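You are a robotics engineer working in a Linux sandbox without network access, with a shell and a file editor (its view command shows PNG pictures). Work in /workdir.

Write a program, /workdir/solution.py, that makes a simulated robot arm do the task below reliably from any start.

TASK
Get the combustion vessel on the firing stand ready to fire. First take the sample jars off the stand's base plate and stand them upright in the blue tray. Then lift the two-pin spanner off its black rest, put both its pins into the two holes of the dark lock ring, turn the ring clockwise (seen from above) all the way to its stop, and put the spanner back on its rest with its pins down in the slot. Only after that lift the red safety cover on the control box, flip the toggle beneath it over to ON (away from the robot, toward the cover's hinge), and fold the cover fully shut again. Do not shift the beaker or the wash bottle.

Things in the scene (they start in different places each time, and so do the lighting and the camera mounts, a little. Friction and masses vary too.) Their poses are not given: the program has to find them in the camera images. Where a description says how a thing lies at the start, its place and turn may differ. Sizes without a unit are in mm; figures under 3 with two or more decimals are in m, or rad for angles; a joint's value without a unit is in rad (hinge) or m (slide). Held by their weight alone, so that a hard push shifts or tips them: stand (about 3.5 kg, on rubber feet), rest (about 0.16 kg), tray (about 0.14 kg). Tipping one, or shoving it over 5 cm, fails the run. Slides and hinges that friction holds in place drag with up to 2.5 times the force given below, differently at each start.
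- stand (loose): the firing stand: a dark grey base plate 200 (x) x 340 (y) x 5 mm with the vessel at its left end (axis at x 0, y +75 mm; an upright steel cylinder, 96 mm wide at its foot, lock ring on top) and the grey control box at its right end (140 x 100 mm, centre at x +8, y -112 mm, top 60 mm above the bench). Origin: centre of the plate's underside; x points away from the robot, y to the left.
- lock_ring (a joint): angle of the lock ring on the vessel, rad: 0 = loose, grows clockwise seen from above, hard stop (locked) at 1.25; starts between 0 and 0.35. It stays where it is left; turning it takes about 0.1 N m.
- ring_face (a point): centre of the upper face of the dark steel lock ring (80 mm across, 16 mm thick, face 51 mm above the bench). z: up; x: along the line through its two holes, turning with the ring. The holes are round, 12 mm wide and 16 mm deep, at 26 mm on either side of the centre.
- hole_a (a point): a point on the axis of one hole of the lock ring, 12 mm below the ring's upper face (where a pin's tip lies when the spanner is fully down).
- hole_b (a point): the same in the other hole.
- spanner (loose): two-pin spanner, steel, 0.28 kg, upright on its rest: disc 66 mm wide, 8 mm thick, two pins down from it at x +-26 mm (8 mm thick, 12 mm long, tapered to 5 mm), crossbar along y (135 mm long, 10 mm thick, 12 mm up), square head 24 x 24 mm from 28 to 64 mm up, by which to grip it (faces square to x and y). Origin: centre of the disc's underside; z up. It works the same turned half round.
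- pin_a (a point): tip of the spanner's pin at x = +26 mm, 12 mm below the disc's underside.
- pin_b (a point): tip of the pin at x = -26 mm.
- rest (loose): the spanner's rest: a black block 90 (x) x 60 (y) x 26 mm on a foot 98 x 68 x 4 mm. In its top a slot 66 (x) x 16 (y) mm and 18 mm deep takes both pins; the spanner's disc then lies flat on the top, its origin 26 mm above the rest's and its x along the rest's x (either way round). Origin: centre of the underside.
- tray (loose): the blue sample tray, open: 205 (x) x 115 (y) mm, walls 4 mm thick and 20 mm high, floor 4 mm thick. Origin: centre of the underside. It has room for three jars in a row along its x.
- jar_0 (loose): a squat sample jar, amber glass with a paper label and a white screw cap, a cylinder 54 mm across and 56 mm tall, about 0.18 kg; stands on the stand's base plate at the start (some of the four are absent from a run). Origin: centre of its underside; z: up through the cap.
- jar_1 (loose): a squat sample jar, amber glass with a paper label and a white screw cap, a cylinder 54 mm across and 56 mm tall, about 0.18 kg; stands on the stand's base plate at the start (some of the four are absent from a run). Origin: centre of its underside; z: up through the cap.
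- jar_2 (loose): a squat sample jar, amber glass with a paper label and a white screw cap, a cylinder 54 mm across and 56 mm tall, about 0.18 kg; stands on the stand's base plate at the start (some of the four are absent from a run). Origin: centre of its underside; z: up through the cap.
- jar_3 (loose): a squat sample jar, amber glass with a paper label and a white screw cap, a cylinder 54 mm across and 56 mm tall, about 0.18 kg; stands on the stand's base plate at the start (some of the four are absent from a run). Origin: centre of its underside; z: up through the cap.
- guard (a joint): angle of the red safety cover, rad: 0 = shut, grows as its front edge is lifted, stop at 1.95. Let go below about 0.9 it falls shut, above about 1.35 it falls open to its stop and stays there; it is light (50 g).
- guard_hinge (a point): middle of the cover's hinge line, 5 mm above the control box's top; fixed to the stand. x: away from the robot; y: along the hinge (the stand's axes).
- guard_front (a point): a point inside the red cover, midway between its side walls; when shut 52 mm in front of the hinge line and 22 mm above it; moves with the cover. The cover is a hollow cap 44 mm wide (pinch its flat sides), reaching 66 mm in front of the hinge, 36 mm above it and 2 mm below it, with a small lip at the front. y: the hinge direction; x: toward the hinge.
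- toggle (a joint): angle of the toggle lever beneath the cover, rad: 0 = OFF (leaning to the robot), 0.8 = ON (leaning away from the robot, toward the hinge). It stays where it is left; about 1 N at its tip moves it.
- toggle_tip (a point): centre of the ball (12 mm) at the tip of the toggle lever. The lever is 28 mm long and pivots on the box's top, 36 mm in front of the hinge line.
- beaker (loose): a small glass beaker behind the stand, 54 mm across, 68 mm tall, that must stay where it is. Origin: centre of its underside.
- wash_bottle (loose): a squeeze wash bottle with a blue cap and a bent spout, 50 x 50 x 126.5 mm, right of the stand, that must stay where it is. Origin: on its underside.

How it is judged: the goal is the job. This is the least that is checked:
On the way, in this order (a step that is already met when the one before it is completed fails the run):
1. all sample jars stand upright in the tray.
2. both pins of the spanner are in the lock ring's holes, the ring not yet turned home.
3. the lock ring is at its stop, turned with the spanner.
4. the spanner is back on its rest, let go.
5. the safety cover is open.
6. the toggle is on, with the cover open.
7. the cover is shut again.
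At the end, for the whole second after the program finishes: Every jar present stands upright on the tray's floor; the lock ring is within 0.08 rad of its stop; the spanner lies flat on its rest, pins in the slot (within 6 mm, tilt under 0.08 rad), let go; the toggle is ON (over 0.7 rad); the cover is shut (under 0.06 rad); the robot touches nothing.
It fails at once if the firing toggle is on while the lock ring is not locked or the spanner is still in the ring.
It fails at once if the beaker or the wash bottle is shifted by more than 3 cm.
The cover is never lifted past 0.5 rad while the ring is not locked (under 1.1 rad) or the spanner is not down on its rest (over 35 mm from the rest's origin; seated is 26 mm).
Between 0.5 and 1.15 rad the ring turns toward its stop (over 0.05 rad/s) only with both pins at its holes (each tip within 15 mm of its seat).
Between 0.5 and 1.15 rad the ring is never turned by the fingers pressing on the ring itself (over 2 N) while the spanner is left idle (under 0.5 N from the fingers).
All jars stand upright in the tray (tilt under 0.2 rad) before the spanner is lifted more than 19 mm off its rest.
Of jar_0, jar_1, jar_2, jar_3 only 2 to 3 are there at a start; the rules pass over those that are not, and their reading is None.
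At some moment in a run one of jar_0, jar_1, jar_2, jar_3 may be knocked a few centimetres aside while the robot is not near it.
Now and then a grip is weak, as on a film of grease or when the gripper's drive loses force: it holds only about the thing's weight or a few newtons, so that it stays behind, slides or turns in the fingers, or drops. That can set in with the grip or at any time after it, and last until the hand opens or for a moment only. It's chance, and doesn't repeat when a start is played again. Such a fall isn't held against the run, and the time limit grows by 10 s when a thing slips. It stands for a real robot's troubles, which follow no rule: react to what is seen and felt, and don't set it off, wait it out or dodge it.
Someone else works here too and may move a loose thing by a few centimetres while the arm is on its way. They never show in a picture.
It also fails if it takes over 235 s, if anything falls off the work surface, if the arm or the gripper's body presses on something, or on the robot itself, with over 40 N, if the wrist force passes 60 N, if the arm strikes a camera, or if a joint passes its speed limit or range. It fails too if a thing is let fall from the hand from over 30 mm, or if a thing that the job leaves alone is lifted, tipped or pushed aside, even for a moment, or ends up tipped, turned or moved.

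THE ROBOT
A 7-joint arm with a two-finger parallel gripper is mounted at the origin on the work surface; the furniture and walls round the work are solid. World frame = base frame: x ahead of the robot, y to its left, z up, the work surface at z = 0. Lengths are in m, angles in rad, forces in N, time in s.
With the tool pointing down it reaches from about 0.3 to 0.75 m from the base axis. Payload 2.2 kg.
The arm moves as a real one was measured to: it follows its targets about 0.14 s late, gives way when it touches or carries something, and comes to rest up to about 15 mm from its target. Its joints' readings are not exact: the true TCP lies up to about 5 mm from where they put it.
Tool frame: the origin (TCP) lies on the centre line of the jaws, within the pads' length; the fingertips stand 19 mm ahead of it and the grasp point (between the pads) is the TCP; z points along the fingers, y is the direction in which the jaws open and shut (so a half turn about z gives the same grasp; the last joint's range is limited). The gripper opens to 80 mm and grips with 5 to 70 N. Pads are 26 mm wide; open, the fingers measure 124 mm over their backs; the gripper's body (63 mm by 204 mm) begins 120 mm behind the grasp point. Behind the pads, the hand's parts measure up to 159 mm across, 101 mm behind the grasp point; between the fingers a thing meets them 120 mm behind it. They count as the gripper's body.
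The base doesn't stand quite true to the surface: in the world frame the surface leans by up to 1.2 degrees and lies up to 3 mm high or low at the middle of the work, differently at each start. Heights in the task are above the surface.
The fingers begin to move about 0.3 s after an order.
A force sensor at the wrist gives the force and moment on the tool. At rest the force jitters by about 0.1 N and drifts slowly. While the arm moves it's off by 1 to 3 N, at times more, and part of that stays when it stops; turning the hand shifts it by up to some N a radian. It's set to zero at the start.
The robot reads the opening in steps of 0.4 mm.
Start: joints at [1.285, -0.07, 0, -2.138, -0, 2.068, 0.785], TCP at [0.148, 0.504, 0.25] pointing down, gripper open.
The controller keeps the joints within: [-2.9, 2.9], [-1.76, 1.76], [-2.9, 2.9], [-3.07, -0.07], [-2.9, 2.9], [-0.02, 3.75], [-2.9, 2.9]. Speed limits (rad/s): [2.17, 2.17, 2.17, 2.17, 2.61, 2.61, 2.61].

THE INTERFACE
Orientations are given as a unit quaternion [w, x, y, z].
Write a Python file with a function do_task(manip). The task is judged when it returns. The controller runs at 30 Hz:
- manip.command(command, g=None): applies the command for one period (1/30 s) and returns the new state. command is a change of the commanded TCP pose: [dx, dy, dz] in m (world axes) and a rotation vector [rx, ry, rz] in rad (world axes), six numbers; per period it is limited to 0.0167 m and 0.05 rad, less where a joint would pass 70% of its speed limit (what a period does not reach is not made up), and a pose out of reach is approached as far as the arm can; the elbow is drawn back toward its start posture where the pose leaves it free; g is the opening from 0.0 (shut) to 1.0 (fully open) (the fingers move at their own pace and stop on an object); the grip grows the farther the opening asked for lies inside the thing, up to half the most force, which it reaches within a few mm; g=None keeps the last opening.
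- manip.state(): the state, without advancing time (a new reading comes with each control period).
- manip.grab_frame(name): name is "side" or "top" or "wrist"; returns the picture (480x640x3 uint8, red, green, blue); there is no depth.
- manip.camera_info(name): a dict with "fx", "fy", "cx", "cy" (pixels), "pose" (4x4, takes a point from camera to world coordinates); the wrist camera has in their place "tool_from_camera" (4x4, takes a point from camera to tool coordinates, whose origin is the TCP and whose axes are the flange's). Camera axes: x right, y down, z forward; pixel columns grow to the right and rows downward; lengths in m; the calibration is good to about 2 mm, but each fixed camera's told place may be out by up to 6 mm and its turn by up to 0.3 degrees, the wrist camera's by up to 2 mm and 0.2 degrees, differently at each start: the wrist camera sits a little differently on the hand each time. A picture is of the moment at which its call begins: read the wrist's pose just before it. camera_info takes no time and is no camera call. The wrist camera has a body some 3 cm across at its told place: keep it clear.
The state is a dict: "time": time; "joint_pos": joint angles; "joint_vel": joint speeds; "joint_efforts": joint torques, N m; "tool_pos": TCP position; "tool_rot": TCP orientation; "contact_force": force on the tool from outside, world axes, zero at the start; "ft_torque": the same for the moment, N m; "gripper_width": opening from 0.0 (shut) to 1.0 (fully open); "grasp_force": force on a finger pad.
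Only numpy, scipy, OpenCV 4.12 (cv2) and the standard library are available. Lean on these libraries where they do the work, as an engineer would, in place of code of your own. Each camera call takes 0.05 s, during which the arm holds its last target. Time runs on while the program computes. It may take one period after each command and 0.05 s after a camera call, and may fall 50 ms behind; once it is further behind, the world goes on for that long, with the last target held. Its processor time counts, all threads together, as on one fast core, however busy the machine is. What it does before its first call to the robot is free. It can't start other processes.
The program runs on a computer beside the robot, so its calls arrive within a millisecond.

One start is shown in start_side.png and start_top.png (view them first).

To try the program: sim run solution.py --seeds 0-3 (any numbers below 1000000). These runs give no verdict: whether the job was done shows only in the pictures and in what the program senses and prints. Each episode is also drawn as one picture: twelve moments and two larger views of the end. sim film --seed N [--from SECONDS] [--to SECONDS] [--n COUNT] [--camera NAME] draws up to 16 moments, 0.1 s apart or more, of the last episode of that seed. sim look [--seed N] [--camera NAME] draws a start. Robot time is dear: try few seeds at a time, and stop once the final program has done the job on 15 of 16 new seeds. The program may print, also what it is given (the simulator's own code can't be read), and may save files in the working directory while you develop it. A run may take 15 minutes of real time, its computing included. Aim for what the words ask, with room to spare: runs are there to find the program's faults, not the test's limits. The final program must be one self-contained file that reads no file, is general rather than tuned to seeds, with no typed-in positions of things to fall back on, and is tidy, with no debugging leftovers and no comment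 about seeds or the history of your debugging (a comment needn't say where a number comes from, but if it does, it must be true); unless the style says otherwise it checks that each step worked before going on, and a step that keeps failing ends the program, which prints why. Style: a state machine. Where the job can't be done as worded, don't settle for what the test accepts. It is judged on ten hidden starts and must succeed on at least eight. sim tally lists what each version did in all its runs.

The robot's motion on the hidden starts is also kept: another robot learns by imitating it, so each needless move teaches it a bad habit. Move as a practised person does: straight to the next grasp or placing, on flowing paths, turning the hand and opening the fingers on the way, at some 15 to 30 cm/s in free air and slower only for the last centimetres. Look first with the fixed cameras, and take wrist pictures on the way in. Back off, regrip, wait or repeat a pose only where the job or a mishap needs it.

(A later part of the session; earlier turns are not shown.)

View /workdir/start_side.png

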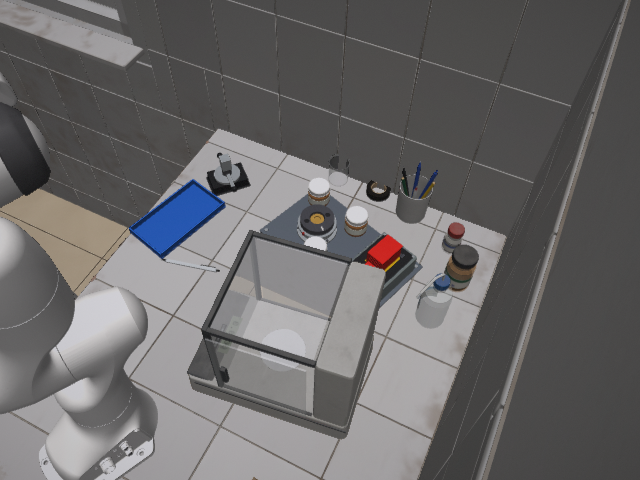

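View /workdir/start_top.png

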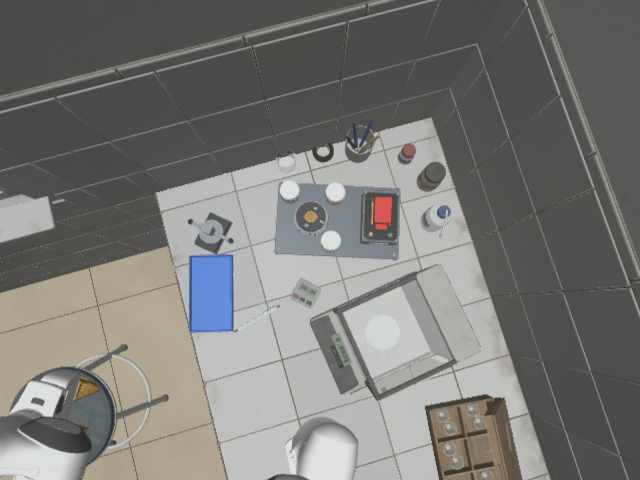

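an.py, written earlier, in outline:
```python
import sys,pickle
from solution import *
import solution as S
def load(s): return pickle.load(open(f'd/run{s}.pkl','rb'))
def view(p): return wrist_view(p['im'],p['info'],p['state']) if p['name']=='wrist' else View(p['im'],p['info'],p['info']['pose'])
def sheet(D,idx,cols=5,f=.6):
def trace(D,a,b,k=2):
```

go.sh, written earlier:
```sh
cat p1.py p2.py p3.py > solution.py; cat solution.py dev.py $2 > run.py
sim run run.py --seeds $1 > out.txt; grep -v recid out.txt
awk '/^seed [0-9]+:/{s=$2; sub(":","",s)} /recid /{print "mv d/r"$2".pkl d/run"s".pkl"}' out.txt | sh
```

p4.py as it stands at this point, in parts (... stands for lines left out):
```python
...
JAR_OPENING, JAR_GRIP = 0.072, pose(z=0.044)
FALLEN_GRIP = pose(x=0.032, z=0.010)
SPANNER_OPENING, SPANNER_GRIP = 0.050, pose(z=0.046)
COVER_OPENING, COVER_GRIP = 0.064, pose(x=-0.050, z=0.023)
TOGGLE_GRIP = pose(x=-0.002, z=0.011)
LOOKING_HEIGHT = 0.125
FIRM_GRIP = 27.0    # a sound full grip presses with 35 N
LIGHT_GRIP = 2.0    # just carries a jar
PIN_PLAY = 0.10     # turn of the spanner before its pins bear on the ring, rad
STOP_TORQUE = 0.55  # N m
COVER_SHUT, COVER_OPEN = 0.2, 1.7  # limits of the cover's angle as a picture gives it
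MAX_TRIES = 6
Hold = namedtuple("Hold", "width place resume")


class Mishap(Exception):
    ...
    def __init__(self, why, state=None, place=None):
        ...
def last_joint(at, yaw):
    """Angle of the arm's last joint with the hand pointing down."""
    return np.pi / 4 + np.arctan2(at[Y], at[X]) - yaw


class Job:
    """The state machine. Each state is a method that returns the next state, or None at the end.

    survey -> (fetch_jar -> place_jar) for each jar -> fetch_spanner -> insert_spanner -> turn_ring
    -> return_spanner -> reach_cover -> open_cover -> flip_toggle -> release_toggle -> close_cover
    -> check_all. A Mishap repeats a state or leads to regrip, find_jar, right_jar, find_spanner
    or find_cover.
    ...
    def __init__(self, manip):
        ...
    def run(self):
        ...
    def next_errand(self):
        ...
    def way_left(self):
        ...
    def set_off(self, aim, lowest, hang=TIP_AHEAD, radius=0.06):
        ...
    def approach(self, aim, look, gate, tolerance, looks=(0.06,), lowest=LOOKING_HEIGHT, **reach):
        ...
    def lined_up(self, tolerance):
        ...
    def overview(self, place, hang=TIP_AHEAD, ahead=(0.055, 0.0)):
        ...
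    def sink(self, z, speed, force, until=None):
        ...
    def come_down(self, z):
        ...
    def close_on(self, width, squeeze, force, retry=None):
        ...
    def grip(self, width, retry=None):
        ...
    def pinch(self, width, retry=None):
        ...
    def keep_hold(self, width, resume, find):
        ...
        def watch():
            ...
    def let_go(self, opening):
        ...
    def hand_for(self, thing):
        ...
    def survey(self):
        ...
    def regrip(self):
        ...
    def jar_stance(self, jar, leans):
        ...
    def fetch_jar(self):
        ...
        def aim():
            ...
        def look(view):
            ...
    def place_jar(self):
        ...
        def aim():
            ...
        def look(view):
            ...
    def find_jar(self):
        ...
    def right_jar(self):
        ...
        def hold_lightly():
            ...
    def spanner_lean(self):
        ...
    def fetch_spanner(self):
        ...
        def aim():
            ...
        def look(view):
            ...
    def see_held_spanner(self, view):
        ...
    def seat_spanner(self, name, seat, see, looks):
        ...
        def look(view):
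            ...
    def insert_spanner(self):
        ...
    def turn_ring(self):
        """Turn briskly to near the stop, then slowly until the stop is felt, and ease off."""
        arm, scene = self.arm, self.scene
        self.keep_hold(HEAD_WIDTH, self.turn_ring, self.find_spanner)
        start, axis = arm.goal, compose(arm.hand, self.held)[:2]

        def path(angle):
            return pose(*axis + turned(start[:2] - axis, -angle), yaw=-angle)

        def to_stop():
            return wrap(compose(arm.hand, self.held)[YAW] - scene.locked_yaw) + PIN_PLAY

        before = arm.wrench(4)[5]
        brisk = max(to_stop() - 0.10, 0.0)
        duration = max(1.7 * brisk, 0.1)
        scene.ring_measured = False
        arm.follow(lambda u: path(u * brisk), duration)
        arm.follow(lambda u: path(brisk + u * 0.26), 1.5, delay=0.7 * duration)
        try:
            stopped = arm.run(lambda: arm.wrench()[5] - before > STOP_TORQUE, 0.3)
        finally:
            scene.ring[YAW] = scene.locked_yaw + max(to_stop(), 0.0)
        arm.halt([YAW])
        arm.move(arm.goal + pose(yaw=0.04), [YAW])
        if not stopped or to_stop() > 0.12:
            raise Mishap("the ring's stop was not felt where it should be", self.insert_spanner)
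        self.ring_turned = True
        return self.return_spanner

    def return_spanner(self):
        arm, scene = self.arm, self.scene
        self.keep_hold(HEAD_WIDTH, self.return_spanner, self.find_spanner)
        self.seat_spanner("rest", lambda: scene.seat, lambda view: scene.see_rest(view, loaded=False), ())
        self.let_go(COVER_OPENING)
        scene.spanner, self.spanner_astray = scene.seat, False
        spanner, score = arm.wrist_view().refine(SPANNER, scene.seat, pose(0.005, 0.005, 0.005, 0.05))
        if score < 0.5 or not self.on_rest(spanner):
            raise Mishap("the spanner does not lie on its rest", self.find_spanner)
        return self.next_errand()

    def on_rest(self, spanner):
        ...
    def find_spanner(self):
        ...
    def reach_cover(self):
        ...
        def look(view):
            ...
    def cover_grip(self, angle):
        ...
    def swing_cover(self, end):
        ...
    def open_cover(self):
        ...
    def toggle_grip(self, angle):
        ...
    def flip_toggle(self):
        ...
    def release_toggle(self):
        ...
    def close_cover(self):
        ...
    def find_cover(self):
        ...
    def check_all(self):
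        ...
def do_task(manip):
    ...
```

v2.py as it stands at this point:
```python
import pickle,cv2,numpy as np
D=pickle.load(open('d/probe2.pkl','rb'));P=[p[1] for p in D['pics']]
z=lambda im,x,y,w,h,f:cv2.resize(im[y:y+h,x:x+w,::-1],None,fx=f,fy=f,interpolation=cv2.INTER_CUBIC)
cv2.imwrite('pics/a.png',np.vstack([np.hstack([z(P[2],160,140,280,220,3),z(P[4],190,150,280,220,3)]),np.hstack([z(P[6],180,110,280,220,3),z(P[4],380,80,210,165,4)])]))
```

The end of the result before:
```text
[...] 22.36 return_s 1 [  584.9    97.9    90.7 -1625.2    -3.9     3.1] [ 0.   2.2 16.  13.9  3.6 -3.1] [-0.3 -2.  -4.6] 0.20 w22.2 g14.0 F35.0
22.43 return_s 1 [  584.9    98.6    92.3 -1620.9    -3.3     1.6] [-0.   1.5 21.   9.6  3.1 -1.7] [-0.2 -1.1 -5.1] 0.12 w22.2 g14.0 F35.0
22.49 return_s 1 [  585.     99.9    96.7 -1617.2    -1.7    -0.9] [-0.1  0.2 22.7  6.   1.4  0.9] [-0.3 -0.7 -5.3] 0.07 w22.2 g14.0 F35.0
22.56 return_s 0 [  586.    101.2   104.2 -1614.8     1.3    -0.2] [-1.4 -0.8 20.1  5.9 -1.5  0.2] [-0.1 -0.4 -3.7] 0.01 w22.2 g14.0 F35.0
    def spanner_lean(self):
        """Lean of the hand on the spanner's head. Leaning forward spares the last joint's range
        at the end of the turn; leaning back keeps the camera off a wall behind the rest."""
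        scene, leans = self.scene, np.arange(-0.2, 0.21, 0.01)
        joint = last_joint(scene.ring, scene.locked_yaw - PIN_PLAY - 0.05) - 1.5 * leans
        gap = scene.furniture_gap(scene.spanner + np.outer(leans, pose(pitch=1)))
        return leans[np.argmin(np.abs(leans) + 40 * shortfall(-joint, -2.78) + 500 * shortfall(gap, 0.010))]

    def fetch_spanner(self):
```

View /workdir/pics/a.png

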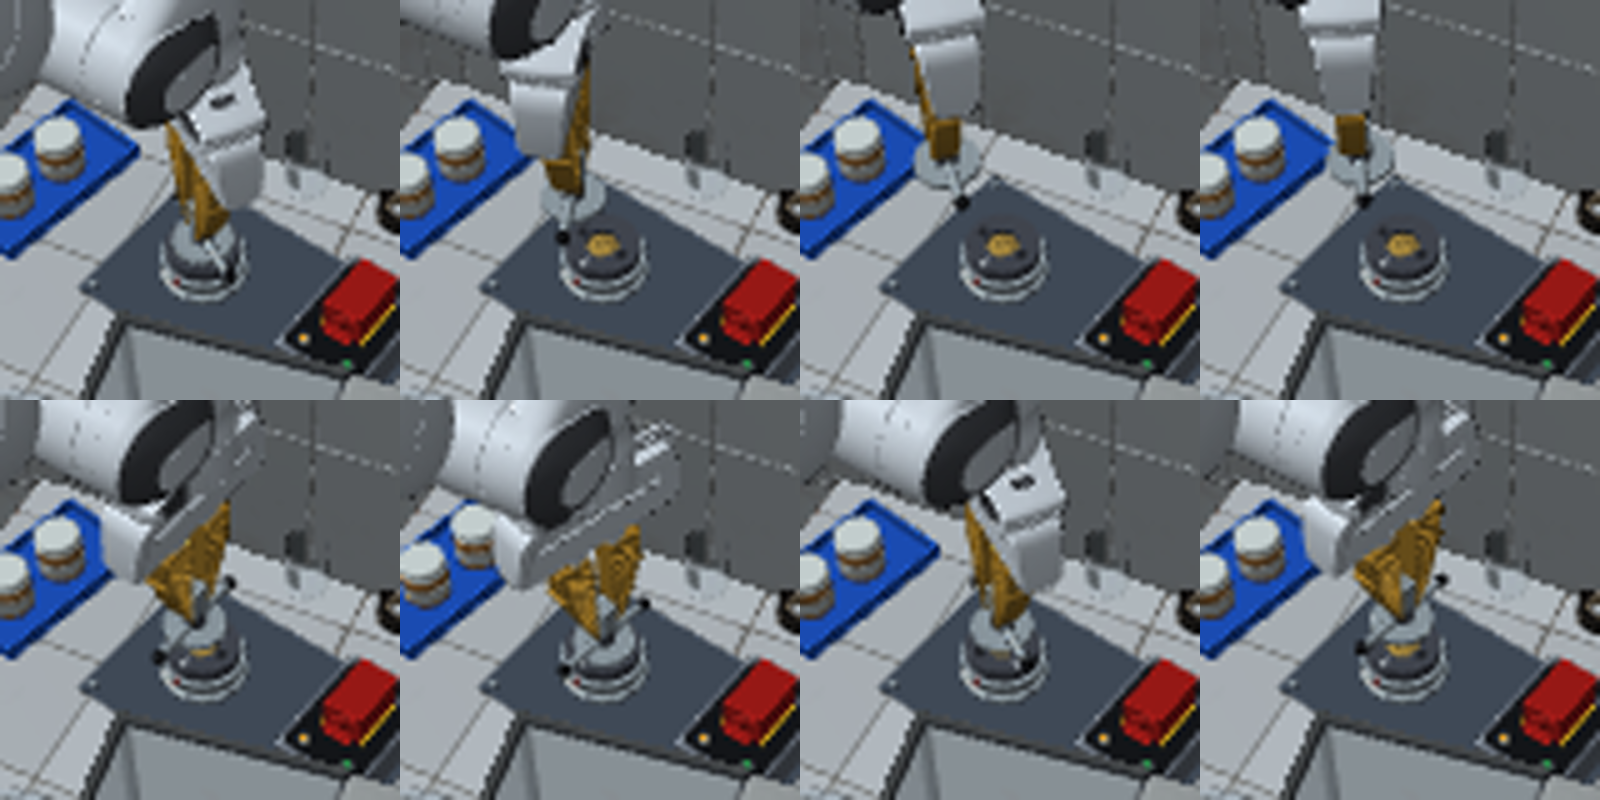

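```bash
cd /workdir && python3 - <<'E'
s=open('p4.py').read()
a=s.index("        before = arm.wrench(4)[5]\n"); b=s.index("    def return_spanner")
s=s[:a]+'''        def stopped():
            return arm.wrench()[5] - before > STOP_TORQUE

        def pried_open():
            return arm.width > square + 0.0014

        before, square = arm.wrench(4)[5], arm.width
        brisk = max(to_stop() - 0.10, 0.0)
        duration = max(1.7 * brisk, 0.1)
        scene.ring_measured = False
        arm.follow(lambda u: path(u * brisk), duration)
        arm.follow(lambda u: path(brisk + u * 0.26), 1.5, delay=0.7 * duration)
        arm.follow(lambda u: path(brisk + 0.26 + u * 0.10), 0.8, delay=0.7 * duration + 1.1)
        try:
            arm.run(lambda: stopped() or pried_open(), 0.3)
        finally:
            scene.ring[YAW] = scene.locked_yaw + max(to_stop(), 0.0)
        arm.halt([YAW])
        if pried_open() and not stopped():
            arm.move(arm.goal + pose(yaw=0.10), [YAW])
            arm.run()
            raise Mishap("the spanner turns in the fingers", self.regrip)
        arm.move(arm.goal + pose(yaw=0.04), [YAW])
        if not stopped() or to_stop() > 0.12:
            raise Mishap("the ring's stop was not felt where it should be", self.check_ring)
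        self.ring_turned = True
        return self.return_spanner

    def check_ring(self):
        """Lift the spanner out and see how far the ring has got."""
        scene = self.scene
        self.keep_hold(HEAD_WIDTH, self.check_ring, self.find_spanner)
        view = self.overview(scene.ring, PIN_LENGTH - self.held[Z])
        self.see_held_spanner(view)
        scene.ring[YAW] = scene.locked_yaw + RING_TRAVEL / 2
        self.ring_turned = scene.see_ring(view) and scene.ring_is_locked()
        return self.return_spanner if self.ring_turned else self.insert_spanner

'''+s[b:]
s=s.replace('''regrip, find_jar, right_jar, find_spanner
    or find_cover.''','''regrip, find_jar, right_jar, find_spanner,
    check_ring or find_cover.''')
open('p4.py','w').write(s)
E
cat > hg.py <<'E'

# hook: in the first turn the grip is feeble but reads as firm
_n={'turns':0,'last':''}
def weak(s):
    if s.name!=_n['last'] and s.name=='turn_ring': _n['turns']+=1
    _n['last']=s.name
    return s.name=='turn_ring' and _n['turns']==1
def HOOK(s,g): return 0.0217/.08 if weak(s) else g
_c=Rec.command
def _cmd(s,c,g=None):
    st=dict(_c(s,c,g))
    if weak(s): st['grasp_force']=35.
    return st
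Rec.command=_cmd
E
sh go.sh 622 hg.py; python3 -c "
from an import *
D=load(622); print([(round(t,1),n[:14]) for t,n in D['ev']][9:]); trace(D,19.7,26.5,4)"
```

```text
seed 622: ran (48.17 s, 0.47 s of it while the program computed)
  peaks (forces smoothed over 0.04 s; joint_speed as a share of its limit): {'wrist_N': 6.96, 'joint_speed': 0.38}
  printed:
    10.7 s, place_jar: the grip is weak
    22.0 s, turn_ring: the spanner turns in the fingers
    26.5 s, turn_ring: the spanner turns in the fingers
    46.6 s: ready to fire
    end 46.7
seed 622 drawn, picture: /workdir/pics/film_130_622.png
1 run
[(15.0, 'fetch_spanner'), (17.6, 'insert_spanner'), (21.1, 'touch 11.7 mm '), (21.1, 'turn_ring'), (22.0, 'regrip'), (23.1, 'turn_ring'), (26.5, 'regrip'), (27.6, 'turn_ring'), (28.3, 'return_spanner'), (32.4, 'touch 11.8 mm '), (32.8, 'reach_cover'), (35.8, 'open_cover'), (39.1, 'flip_toggle'), (41.6, 'release_toggle'), (42.2, 'close_cover'), (46.6, 'check_all')]
19.73 insert_s 0 [ 573.8  103.9  126.2 -394.2   -7.1   -1.3] [ 9.6 -4.5 -4.9 -5.3  3.1  1.3] [ 0.9 -1.4 -3.1] -0.01 w21.8 g14.0 F35.0
19.87 insert_s 0 [ 579.3   99.4  121.1 -406.    -3.8   -2.8] [ 5.1 -0.9 -6.1 -0.2  0.5  2.8] [ 0.6 -0.4 -2.9] 0.00 w21.8 g14.0 F35.0
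20.00 insert_s 0 [ 581.7   98.7  115.7 -410.3    1.4   -5. ] [ 2.6  0.1 -3.2  1.  -4.4  5. ] [ 0.2 -0.6 -3.1] 0.00 w21.8 g14.0 F35.0
20.13 insert_s 0 [ 582.8   99.4  112.2 -410.4    4.1   -5.1] [ 1.5 -0.7  0.3  1.  -7.1  5.1] [ 0.1 -0.3 -3.5] 0.01 w21.8 g14.0 F35.0
20.27 insert_s 0 [ 584.2   99.3  111.8 -410.4    2.    -1.6] [ 0.1 -0.6 -0.   1.  -5.   1.6] [ 0.2 -0.3 -3.1] 0.02 w21.8 g14.0 F35.0
20.40 insert_s 0 [ 585.4   98.7  112.1 -411.2    0.3    1.6] [-1.   0.1 -2.6  1.9 -3.3 -1.6] [ 0.1 -0.7 -3. ] 0.00 w21.8 g14.0 F35.0
20.53 insert_s 0 [ 585.9   99.6  111.9 -410.6   -0.4    4.3] [-1.5 -0.8 -6.3  1.2 -2.6 -4.3] [ 0.1 -0.4 -2.5] 0.01 w21.8 g14.0 F35.0
20.67 insert_s 0 [ 585.9  100.2  108.5 -409.9   -1.8    6. ] [-1.5 -1.4 -8.2  0.5 -1.2 -6. ] [ 0.  -0.5 -2.2] 0.03 w21.8 g14.0 F35.0
20.80 insert_s 0 [ 584.1   99.2  101.7 -411.     0.4    4.3] [ 0.2 -0.4 -7.2  1.6 -3.3 -4.3] [ 0.1 -0.3 -3.2] 0.02 w21.8 g14.0 F35.0
20.93 insert_s 0 [ 584.1   98.9   95.7 -411.3    0.7    3.7] [ 0.2 -0.1 -7.   2.  -3.7 -3.7] [ 0.2 -0.5 -2.6] 0.02 w21.8 g14.0 F35.0
21.07 insert_s 0 [ 584.8   99.3   90.2 -410.    -1.9    4.4] [-0.5 -0.6 -6.4  0.6 -1.1 -4.5] [-2.2  0.5  9.3] -0.01 w22.2 g14.0 F35.0
21.20 turn_rin 1 [ 585.5   99.5   90.3 -406.3   -4.8    4.2] [ -0.7  -0.2  -0.1 -12.7   1.8  -4.2] [-0.3 -0.4  1.9] 0.00 w22.2 g21.7 F35.0
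21.33 turn_rin 1 [ 585.5   99.5   90.3 -408.2   -4.4    4.8] [ -0.7  -0.1  -0.1 -43.8   1.4  -4.8] [-0.1  0.   1.9] 0.03 w22.2 g21.7 F35.0
21.47 turn_rin 1 [ 585.8   99.1   90.4 -436.3   -4.8    5.5] [ -1.    0.3  -0.2 -74.6   1.8  -5.5] [ 0.8 -1.   0.9] 0.04 w22.2 g21.7 F30.3
21.60 turn_rin 1 [ 585.9   98.8   90.4 -491.9   -4.9    5.6] [  -1.2    0.7   -0.3 -103.2    1.9   -5.6] [-1.  -2.3 -0.3] 0.08 w22.2 g21.7 F28.0
21.73 turn_rin 1 [ 586.    98.6   90.4 -570.3   -4.6    5.7] [  -1.2    1.    -0.2 -130.8    1.6   -5.7] [-0.4 -0.7 -0.1] 0.12 w23.8 g21.7 F6.9
21.87 turn_rin 1 [ 585.9   98.7   90.4 -602.3   -5.6    4.4] [-1.2  0.9 -0.2 72.7  2.7 -4.4] [-0.3 -1.1  0.3] 0.03 w24.2 g21.7 F6.2
22.00 turn_rin 1 [ 585.8   98.8   90.2 -527.2   -6.8    2.1] [-1.   0.8 -0.  54.6  3.9 -2.1] [-0.7 -1.3 -0. ] 0.09 w23.8 g21.7 F6.2
22.13 regrip 1 [ 585.7   98.9   90.  -483.2   -5.3    3.2] [-0.9  0.6  0.2 12.9  2.4 -3.2] [-0.4 -1.3  0.6] 0.03 w23.4 g14.0 F6.2
22.27 regrip 1 [ 585.6   99.3   89.9 -470.3   -4.8    3.6] [-0.7  0.1  0.3 -0.   1.8 -3.6] [ 0.1 -0.8  0.5] 0.01 w23.4 g36.0 F6.2
22.40 regrip 1 [ 585.5   99.3   89.8 -469.5   -4.6    3.6] [-0.7  0.   0.4 -0.8  1.6 -3.6] [ 0.2 -0.7  0.5] -0.00 w23.4 g36.0 F6.2
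22.53 regrip 1 [ 585.5   99.4   89.7 -469.    -4.2    4. ] [-0.7 -0.1  0.4 -1.4  1.2 -4. ] [ 0.3 -0.5 -0. ] -0.01 w27.0 g36.0 F0.0
22.67 regrip 1 [ 585.4   99.7   89.7 -468.5   -3.7    4.5] [-0.6 -0.4  0.5 -1.9  0.7 -4.5] [ 0.2 -0.3 -0. ] 0.00 w35.3 g14.0 F0.0
22.80 regrip 1 [ 585.4   99.6   89.6 -467.8   -3.6    4.5] [-0.6 -0.2  0.5 -2.5  0.6 -4.5] [ 0.1 -0.5 -0.1] 0.01 w36.1 g14.0 F0.0
22.93 regrip 1 [ 585.4   99.6   89.6 -467.1   -3.4    4.6] [-0.6 -0.3  0.6 -3.2  0.5 -4.6] [ 0.2 -0.3  0. ] 0.00 w32.5 g14.0 F0.0
23.07 regrip 1 [ 585.4   99.5   89.6 -466.2   -3.5    4.3] [-0.6 -0.1  0.6 -4.2  0.5 -4.3] [-0.6 -0.4  1.1] 0.03 w21.8 g14.0 F35.0
23.20 turn_rin 1 [ 585.4   99.5   89.6 -465.5   -3.5    4.3] [ -0.6  -0.1   0.6 -15.1   0.5  -4.3] [-0.7 -0.5  1.2] -0.01 w21.8 g14.0 F35.0
23.33 turn_rin 1 [ 585.4   99.3   89.6 -468.6   -3.3    4.6] [ -0.6   0.1   0.6 -46.9   0.3  -4.6] [-0.3 -0.4  0.9] 0.04 w21.8 g14.0 F35.0
23.47 turn_rin 1 [ 585.5   98.8   89.6 -498.9   -3.2    4.7] [ -0.7   0.7   0.6 -79.    0.2  -4.7] [-0.7 -1.7  0.6] 0.09 w21.8 g14.0 F35.0
23.60 turn_rin 1 [ 585.5   98.7   89.6 -555.7   -2.9    4.9] [  -0.8    0.9    0.6 -110.8   -0.    -4.9] [-0.6 -1.2  1.4] 0.17 w21.8 g14.0 F35.0
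23.73 turn_rin 1 [ 585.5   98.7   89.6 -639.9   -2.5    5.1] [  -0.8    1.2    0.6 -137.    -0.5   -5.1] [-0.9 -0.7  1.5] 0.18 w21.8 g14.0 F35.0
23.87 turn_rin 1 [ 585.6   98.5   89.6 -745.9   -2.1    5.2] [  -0.8    1.5    0.6 -156.2   -0.9   -5.2] [-1.3 -0.8  0.9] 0.18 w21.8 g14.0 F35.0
24.00 turn_rin 1 [ 585.6   98.4   89.7 -866.9   -2.7    4.7] [  -0.8    1.8    0.5 -166.9   -0.2   -4.7] [-1.8 -0.9 -0.1] 0.19 w21.8 g14.0 F35.0
24.13 turn_rin 1 [ 585.5   98.3   89.8 -994.8   -5.     3.4] [  -0.6    2.1    0.4 -168.4    2.    -3.4] [-1.3 -0.7 -2.6] 0.18 w21.8 g14.0 F35.0
24.27 turn_rin 1 [  585.4    98.2    89.8 -1121.1    -7.8     2.7] [  -0.4    2.4    0.4 -160.2    4.8   -2.7] [-0.8 -0.4 -2.8] 0.18 w21.8 g14.0 F35.0
24.40 turn_rin 1 [  585.3    98.1    89.8 -1238.1    -9.6     3. ] [  -0.3    2.6    0.3 -143.7    6.6   -3. ] [-0.9 -0.8 -3.1] 0.18 w21.8 g14.0 F35.0
24.53 turn_rin 1 [  585.2    98.1    89.8 -1340.8    -9.      3.7] [  -0.1    2.7    0.3 -124.5    6.    -3.7] [-0.5 -0.2 -2.9] 0.17 w21.8 g14.0 F35.0
24.67 turn_rin 1 [  585.2    98.     89.8 -1426.4    -8.7     4.2] [   0.     2.8    0.3 -104.8    5.7   -4.2] [-1.  -0.6 -3. ] 0.17 w21.8 g14.0 F35.0
24.80 turn_rin 1 [  585.1    98.     89.8 -1494.3    -8.5     4.6] [  0.1   2.9   0.3 -85.3   5.5  -4.6] [-0.9 -0.2 -3.4] 0.15 w21.8 g14.0 F35.0
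24.93 turn_rin 1 [  585.1    98.     89.8 -1545.4    -8.2     4.9] [  0.2   3.    0.3 -70.6   5.2  -4.9] [-1.1 -0.9 -3. ] 0.16 w21.8 g14.0 F35.0
25.07 turn_rin 1 [  585.1    98.     89.8 -1586.5    -8.      5.1] [  0.3   3.    0.4 -67.7   5.   -5.1] [-1.1 -0.5 -2.7] 0.16 w21.8 g14.0 F35.0
25.20 turn_rin 1 [  585.     98.     89.8 -1624.5    -7.8     5.3] [  0.4   3.1   0.4 -68.2   4.9  -5.3] [-1.4  0.  -1.9] 0.22 w21.8 g14.0 F35.0
25.33 turn_rin 1 [  585.     98.     89.8 -1658.8    -7.6     5.4] [  0.5   3.    0.4 -68.8   4.7  -5.5] [-1.2 -0.5 -1. ] 0.34 w22.2 g14.0 F35.0
25.47 turn_rin 1 [  585.     98.     89.8 -1690.5    -7.5     5.7] [  0.5   3.1   0.4 -65.8   4.5  -5.7] [-1.1 -0.5 -0.9] 0.45 w22.2 g14.0 F35.1
25.60 turn_rin 1 [  585.     98.1    89.8 -1719.5    -7.3     5.9] [  0.6   3.1   0.4 -65.5   4.3  -5.9] [-1.1 -0.4 -0.5] 0.49 w22.2 g14.0 F35.0
25.73 turn_rin 1 [  585.     98.1    89.8 -1748.     -7.1     6.1] [  0.6   3.1   0.4 -68.1   4.1  -6.1] [-0.8 -0.8 -0.7] 0.52 w22.6 g14.0 F35.0
25.87 turn_rin 1 [  585.     98.3    89.8 -1777.2    -6.8     6.4] [  0.6   2.9   0.3 -68.1   3.8  -6.4] [-0.3 -0.6 -1.3] 0.52 w22.6 g14.0 F35.0
26.00 turn_rin 1 [  585.1    98.3    89.9 -1805.8    -6.5     6.7] [  0.6   2.9   0.3 -64.    3.5  -6.7] [-0.6 -0.7 -1.2] 0.52 w23.0 g14.0 F35.0
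26.13 turn_rin 1 [  585.1    98.4    90.  -1829.8    -5.9     6.9] [  0.6   2.8   0.2 -54.    2.9  -6.9] [-0.3 -0.6 -2.2] 0.53 w23.0 g14.0 F35.0
26.27 turn_rin 1 [  585.1    98.5    90.1 -1841.     -6.1     7.3] [ 0.6  2.7  0.1 12.8  3.1 -7.3] [-0.1 -2.3 -2.4] 0.45 w23.4 g14.0 F35.0
26.40 turn_rin 1 [  585.1    98.6    90.1 -1805.8    -6.4     7.1] [ 0.6  2.6  0.1 44.   3.4 -7.1] [-0.4 -1.  -2. ] 0.28 w23.0 g14.0 F35.0
```

```bash
cd /workdir && python3 an.py 622 | grep RING | tail -4; python3 - <<'E'
from an import *
for s in (2,3,4,5,6,7,8,9,10,11,12,13,14,100,103,406,501,600,613,622):
    D=load(s); L=[l for l in D['log'] if l['phase']=='turn_ring']
    if len(L)<20: continue
    m=np.array([l['ft_torque'][2] for l in L]); y=np.array([hand_pose(l)[3] for l in L]); m=np.convolve(m,[.5,.5],'valid')-m[0]; y=y[1:]
    run=(y>y[-1]+.08)&(y<y[0]-.15)
    if run.sum()<3: continue
    print(s,'drag med %.2f max %.2f'%(np.median(m[run]),m[run].max()),'tail',m[-12::2].round(2),'w',[round(l['gripper_width']*80,1) for l in (L[0],L[-1])])
E
```

```text
19 34.7 RING [  585.     99.4    45.5 -1512.2     0.      0. ] 0.98
20 35.3 RING [  584.5   100.8    45.4 -1516.5     0.      0. ] 0.97
20 35.3 RING [  584.5   100.7    45.5 -1516.4     0.      0. ] 0.97
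21 35.7 RING [  584.3   101.4    45.5 -1516.7     0.      0. ] 0.79
2 drag med 0.14 max 0.16 tail [0.14 0.13 0.14 0.19 0.37 0.5 ] w [21.8, 21.8]
4 drag med 0.18 max 0.20 tail [0.16 0.16 0.17 0.17 0.29 0.47] w [22.2, 22.2]
5 drag med 0.24 max 0.26 tail [0.23 0.23 0.23 0.23 0.29 0.49] w [21.8, 22.2]
6 drag med 0.12 max 0.14 tail [0.11 0.12 0.11 0.25 0.39 0.55] w [21.8, 21.8]
7 drag med 0.17 max 0.18 tail [0.15 0.15 0.15 0.16 0.3  0.48] w [21.8, 22.2]
8 drag med 0.23 max 0.24 tail [0.21 0.22 0.22 0.22 0.3  0.47] w [21.8, 21.8]
9 drag med 0.18 max 0.19 tail [0.16 0.15 0.16 0.19 0.34 0.51] w [22.2, 22.2]
11 drag med 0.24 max 0.26 tail [0.23 0.22 0.23 0.22 0.36 0.52] w [21.8, 21.8]
12 drag med 0.23 max 0.26 tail [0.23 0.23 0.23 0.23 0.36 0.61] w [22.2, 23.0]
13 drag med 0.15 max 0.17 tail [0.13 0.13 0.13 0.19 0.37 0.52] w [21.8, 21.8]
100 drag med 0.20 max 0.22 tail [0.17 0.18 0.18 0.22 0.41 0.55] w [21.8, 22.2]
406 drag med 0.12 max 0.14 tail [0.1  0.1  0.09 0.09 0.3  0.48] w [21.8, 22.2]
501 drag med 0.23 max 0.25 tail [0.23 0.23 0.23 0.22 0.29 0.48] w [22.2, 22.2]
600 drag med 0.14 max 0.16 tail [0.11 0.12 0.11 0.11 0.31 0.48] w [21.8, 22.2]
613 drag med 0.24 max 0.25 tail [0.21 0.22 0.21 0.21 0.37 0.51] w [21.8, 21.8]
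622 drag med 0.19 max 0.45 tail [0.32 0.32 0.35 0.42 0.49 0.58] w [22.2, 22.6]
```

```bash
cd /workdir && sed -i 's/^STOP_TORQUE = 0.55  # N m/STOP_TORQUE = 0.40  # N m: above the ring'"'"'s drag, below what twists the fingers/' p4.py && grep -n "^STOP_TORQUE" p4.py && cat > hg.py <<'E'

# hook: the stop is not felt
_c=Rec.command
def _cmd(s,c,g=None):
    st=dict(_c(s,c,g))
    if s.name=='turn_ring':
        st['ft_torque']=np.minimum(st['ft_torque'],.3); st['gripper_width']=.0222/.08
    return st
Rec.command=_cmd
E
sh go.sh 622 hg.py; python3 an.py 622 | grep -E "RING|_ring|spanner"
```

```text
13:STOP_TORQUE = 0.40  # N m: above the ring's drag, below what twists the fingers
seed 622: ran (43.98 s, 0.37 s of it while the program computed)
  peaks (forces smoothed over 0.04 s; joint_speed as a share of its limit): {'wrist_N': 10.41, 'joint_speed': 0.44}
  printed:
    23.2 s, turn_ring: the ring's stop was not felt where it should be
    42.4 s: ready to fire
    end 42.5
seed 622 drawn, picture: /workdir/pics/film_131_622.png
1 run
13.58 fetch_spanner
16.23 insert_spanner
19.65 turn_ring
23.18 check_ring
25.63 return_spanner
1 2.6 RING [ 584.8  100.1   51.  -398.     0.     0. ] 0.96
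2 3.2 RING [ 585.2   98.6   45.6 -397.6    0.     0. ] 0.98
6 8.7 RING [ 584.    97.7   45.6 -395.4    0.     0. ] 0.25
7 9.0 RING [ 583.6   98.2   45.6 -400.7    0.     0. ] 0.99
14 17.7 RING [ 585.6   98.2   45.6 -390.     0.     0. ] 0.93
15 17.9 RING [ 585.3   98.7   45.6 -400.3    0.     0. ] 0.98
16 18.2 RING [ 585.2   99.    45.6 -404.5    0.     0. ] 0.97
17 25.6 RING [  585.5    97.9    43.1 -1512.1     0.      0. ] 0.98
17 25.6 RING [  585.7    97.7    45.6 -1511.5     0.      0. ] 0.98
20 30.6 RING [  585.     99.3    44.5 -1512.2     0.      0. ] 0.98
20 30.6 RING [  585.     99.3    45.6 -1511.7     0.      0. ] 0.98
21 31.2 RING [  584.5   100.7    45.5 -1517.      0.      0. ] 0.97
21 31.2 RING [  584.5   100.7    45.6 -1516.9     0.      0. ] 0.98
22 31.6 RING [  584.3   101.3    45.6 -1520.2     0.      0. ] 0.69
```

```bash
cd /workdir && cat p1.py p2.py p3.py p4.py > solution.py; md5sum solution.py; sim run solution.py --seeds 630-633 2>&1
```

```text
e098fc2b3c5992f847fa621565d8193f  solution.py
seed 630: ran (50.08 s, 0.18 s of it while the program computed)
  peaks (forces smoothed over 0.04 s; joint_speed as a share of its limit): {'wrist_N': 9.87, 'joint_speed': 0.56}; upsets: ['tray was moved 29 mm at 2.0 s']
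  printed:
    48.7 s: ready to fire
seed 631: ran (54.31 s, 0.33 s of it while the program computed)
  peaks (forces smoothed over 0.04 s; joint_speed as a share of its limit): {'wrist_N': 8.53, 'joint_speed': 0.41}; upsets: ['tray was moved 29 mm at 2.0 s', 'jar_1 knocked at 10.8 s']
  printed:
    52.9 s: ready to fire
seed 632: ran (54.41 s, 0.29 s of it while the program computed)
  peaks (forces smoothed over 0.04 s; joint_speed as a share of its limit): {'wrist_N': 9.22, 'joint_speed': 0.45}; upsets: ['jar_0 knocked at 36.6 s']
  printed:
    53.0 s: ready to fire
seed 633: ran (51.31 s, 0.59 s of it while the program computed)
  peaks (forces smoothed over 0.04 s; joint_speed as a share of its limit): {'wrist_N': 9.22, 'joint_speed': 0.38}; upsets: ['tray was moved 26 mm at 1.7 s']
  printed:
    49.9 s: ready to fire
seed 630 drawn, picture: /workdir/pics/film_135_630.png
seed 631 drawn, picture: /workdir/pics/film_135_631.png
seed 632 drawn, picture: /workdir/pics/film_135_632.png
seed 633 drawn, picture: /workdir/pics/film_135_633.png
4 run
```

```bash
cd /workdir && sim run solution.py --seeds 634-637 2>&1 | grep -v drawn; cat > ends.py <<'E'
import sys,glob,cv2,numpy as np
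r=[]
for s in sys.argv[1:]:
    f=max(glob.glob(f'pics/film_*_{s}.png'),key=lambda f:int(f.split('_')[1])); a=cv2.imread(f)[675:]
    a=cv2.resize(a,None,fx=.8,fy=.8,interpolation=cv2.INTER_AREA); cv2.putText(a,s,(400,30),0,1,(255,0,255),2); r.append(a)
cv2.imwrite('pics/a.png',np.vstack([np.hstack(r[i:i+2]) for i in range(0,len(r),2)]))
E
python3 ends.py 630 631 632 633 634 635 636 637
```

View /workdir/pics/a.png

```text
seed 634: ran (13.91 s, 0.21 s of it while the program computed)
  peaks (forces smoothed over 0.04 s; joint_speed as a share of its limit): {'wrist_N': 3.33, 'joint_speed': 0.43}; upsets: ['tray was moved 35 mm at 2.1 s']
  printed:
    5.0 s, place_jar: the grip is weak
    Stopped: the hand cannot get at a jar's place without striking the furniture
seed 635: ran (44.78 s, 0.34 s of it while the program computed)
  peaks (forces smoothed over 0.04 s; joint_speed as a share of its limit): {'wrist_N': 8.86, 'joint_speed': 0.4}; upsets: ['tray was moved 24 mm at 2.0 s']
  printed:
    43.4 s: ready to fire
seed 636: ran (54.2 s, 0.4 s of it while the program computed)
  peaks (forces smoothed over 0.04 s; joint_speed as a share of its limit): {'wrist_N': 15.16, 'joint_speed': 0.53}; upsets: ['tray was moved 26 mm at 2.4 s', 'jar_1 knocked at 40.8 s']
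  printed:
    5.3 s, place_jar: the grip is weak
    6.8 s, place_jar: the grip is weak
    8.0 s, regrip: the fingers did not close on the thing
    52.8 s: ready to fire
seed 637: ran (55.15 s, 0.23 s of it while the program computed)
  peaks (forces smoothed over 0.04 s; joint_speed as a share of its limit): {'wrist_N': 8.69, 'joint_speed': 0.42}; upsets: ['jar_0 knocked at 19.0 s']
  printed:
    53.8 s: ready to fire
4 run
```

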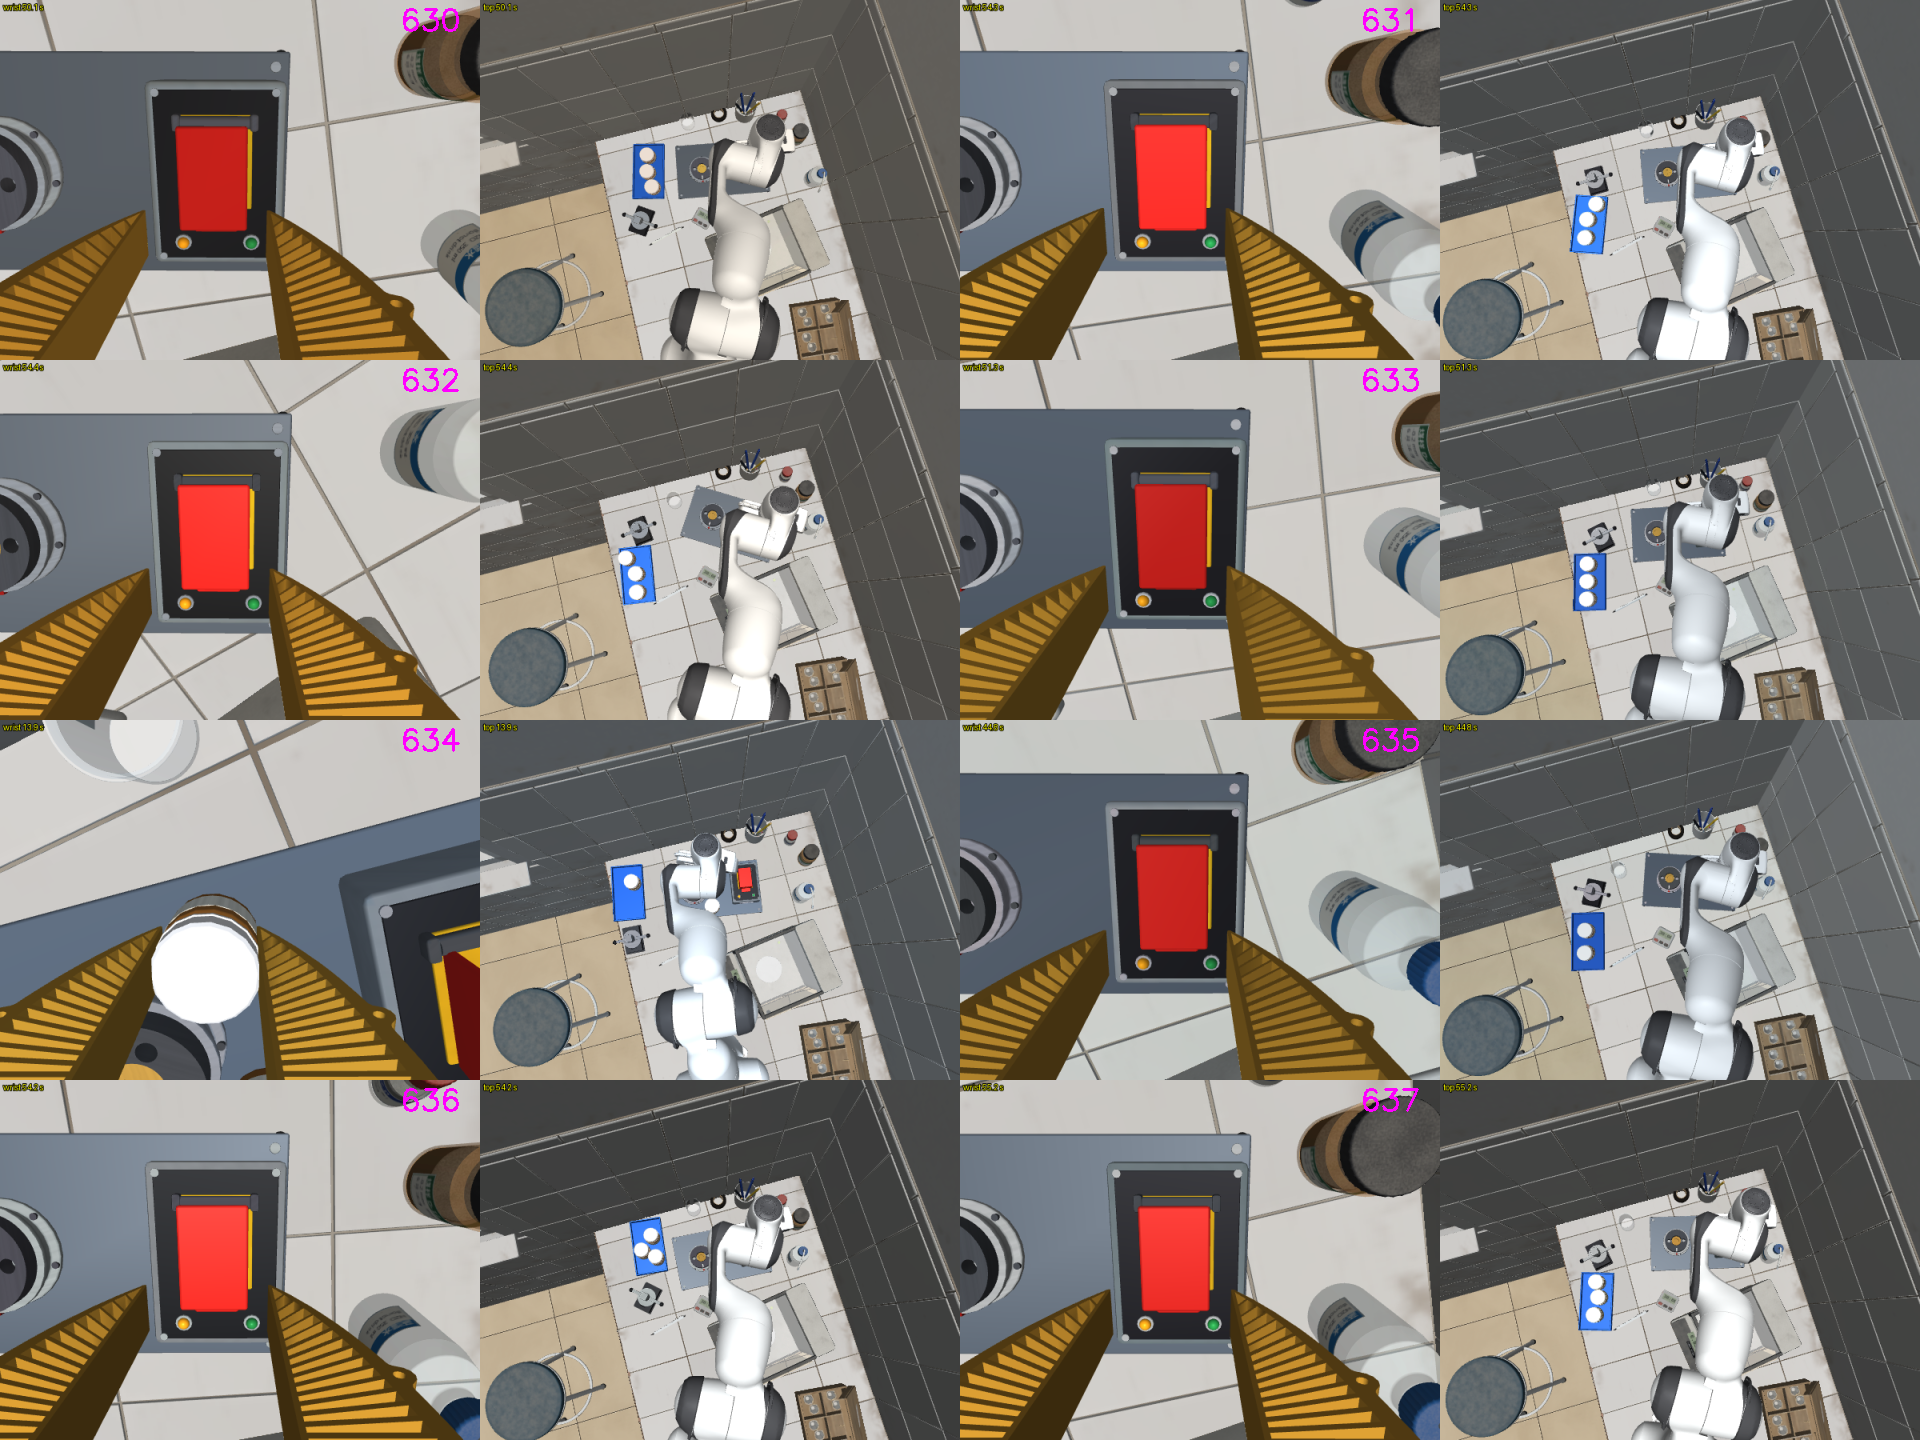

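```bash
cd /workdir && sim film --seed 636 --from 4 --to 11.5 --n 16 --camera wrist; cat > hf.py <<'E'

_js=Job.jar_stance
def js(self,jar,leans):
    pickle.dump((self.scene,self.arm.reference,self.arm.goal,jar,leans),open('d/stance.pk','wb')) if False else None
    import copy
    pickle.dump(dict(sc={k:v for k,v in vars(self.scene).items()},ref=self.arm.reference,goal=self.arm.goal,jar=jar,leans=leans),open('d/stance.pk','wb')) if self.arm.time>11 and self.held is not None and len(leans)==1 else None
    return _js(self,jar,leans)
Job.jar_stance=js
E
cat > hq2.py <<'E'

def _stop(self): raise Failure('test ends')
Job.fetch_spanner=_stop
E
cat hq2.py >> hf.py; sh go.sh 634 hf.py; sed -n '/^def furniture_distances/,/^class Obstacle/p' solution.py
```

```text
picture: /workdir/pics/part_3_636.png
seed 634: ran (12.85 s, 0.32 s of it while the program computed)
  peaks (forces smoothed over 0.04 s; joint_speed as a share of its limit): {'wrist_N': 3.91, 'joint_speed': 0.43}; upsets: ['tray was moved 35 mm at 2.2 s']
  printed:
    Stopped: the hand cannot get at a jar's place without striking the furniture
    end 11.4
seed 634 drawn, picture: /workdir/pics/film_140_634.png
1 run
def furniture_distances(view, centre, known):
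    """Map of the distance to the walls and tall apparatus, which are large and dark from above."""
    step, cells = 0.004, 281
    corner = centre[:2] - step * (cells // 2)
    rgb, seen = view.plan(corner, 0.0, step, cells)
    value = cv2.medianBlur(rgb.max(axis=2), 3)
    dark = (value < np.percentile(value[seen > 0], [15, 85]).mean()) & (seen > 0)
    grid = corner + step * np.dstack(np.meshgrid(np.arange(cells), np.arange(cells)))
    for thing in known:
        dark &= thing.gap(grid) > 0.02
    dark = np.uint8(dark)
    solid = cv2.morphologyEx(dark, cv2.MORPH_OPEN, np.ones((19, 19)))
    frames = dark & (1 - cv2.dilate(solid, np.ones((7, 7))))
    for contour in cv2.findContours(frames, cv2.RETR_EXTERNAL, cv2.CHAIN_APPROX_SIMPLE)[0]:
        if min(cv2.minAreaRect(contour)[1]) * step > 0.12:
            cv2.fillConvexPoly(solid, cv2.convexHull(contour), 1)
    outside, inside = (cv2.distanceTransform(m, cv2.DIST_L2, 5) for m in (1 - solid, solid))
    return corner, step, step * (outside - inside)


class Obstacle(namedtuple("Obstacle", "at half radius top")):
```

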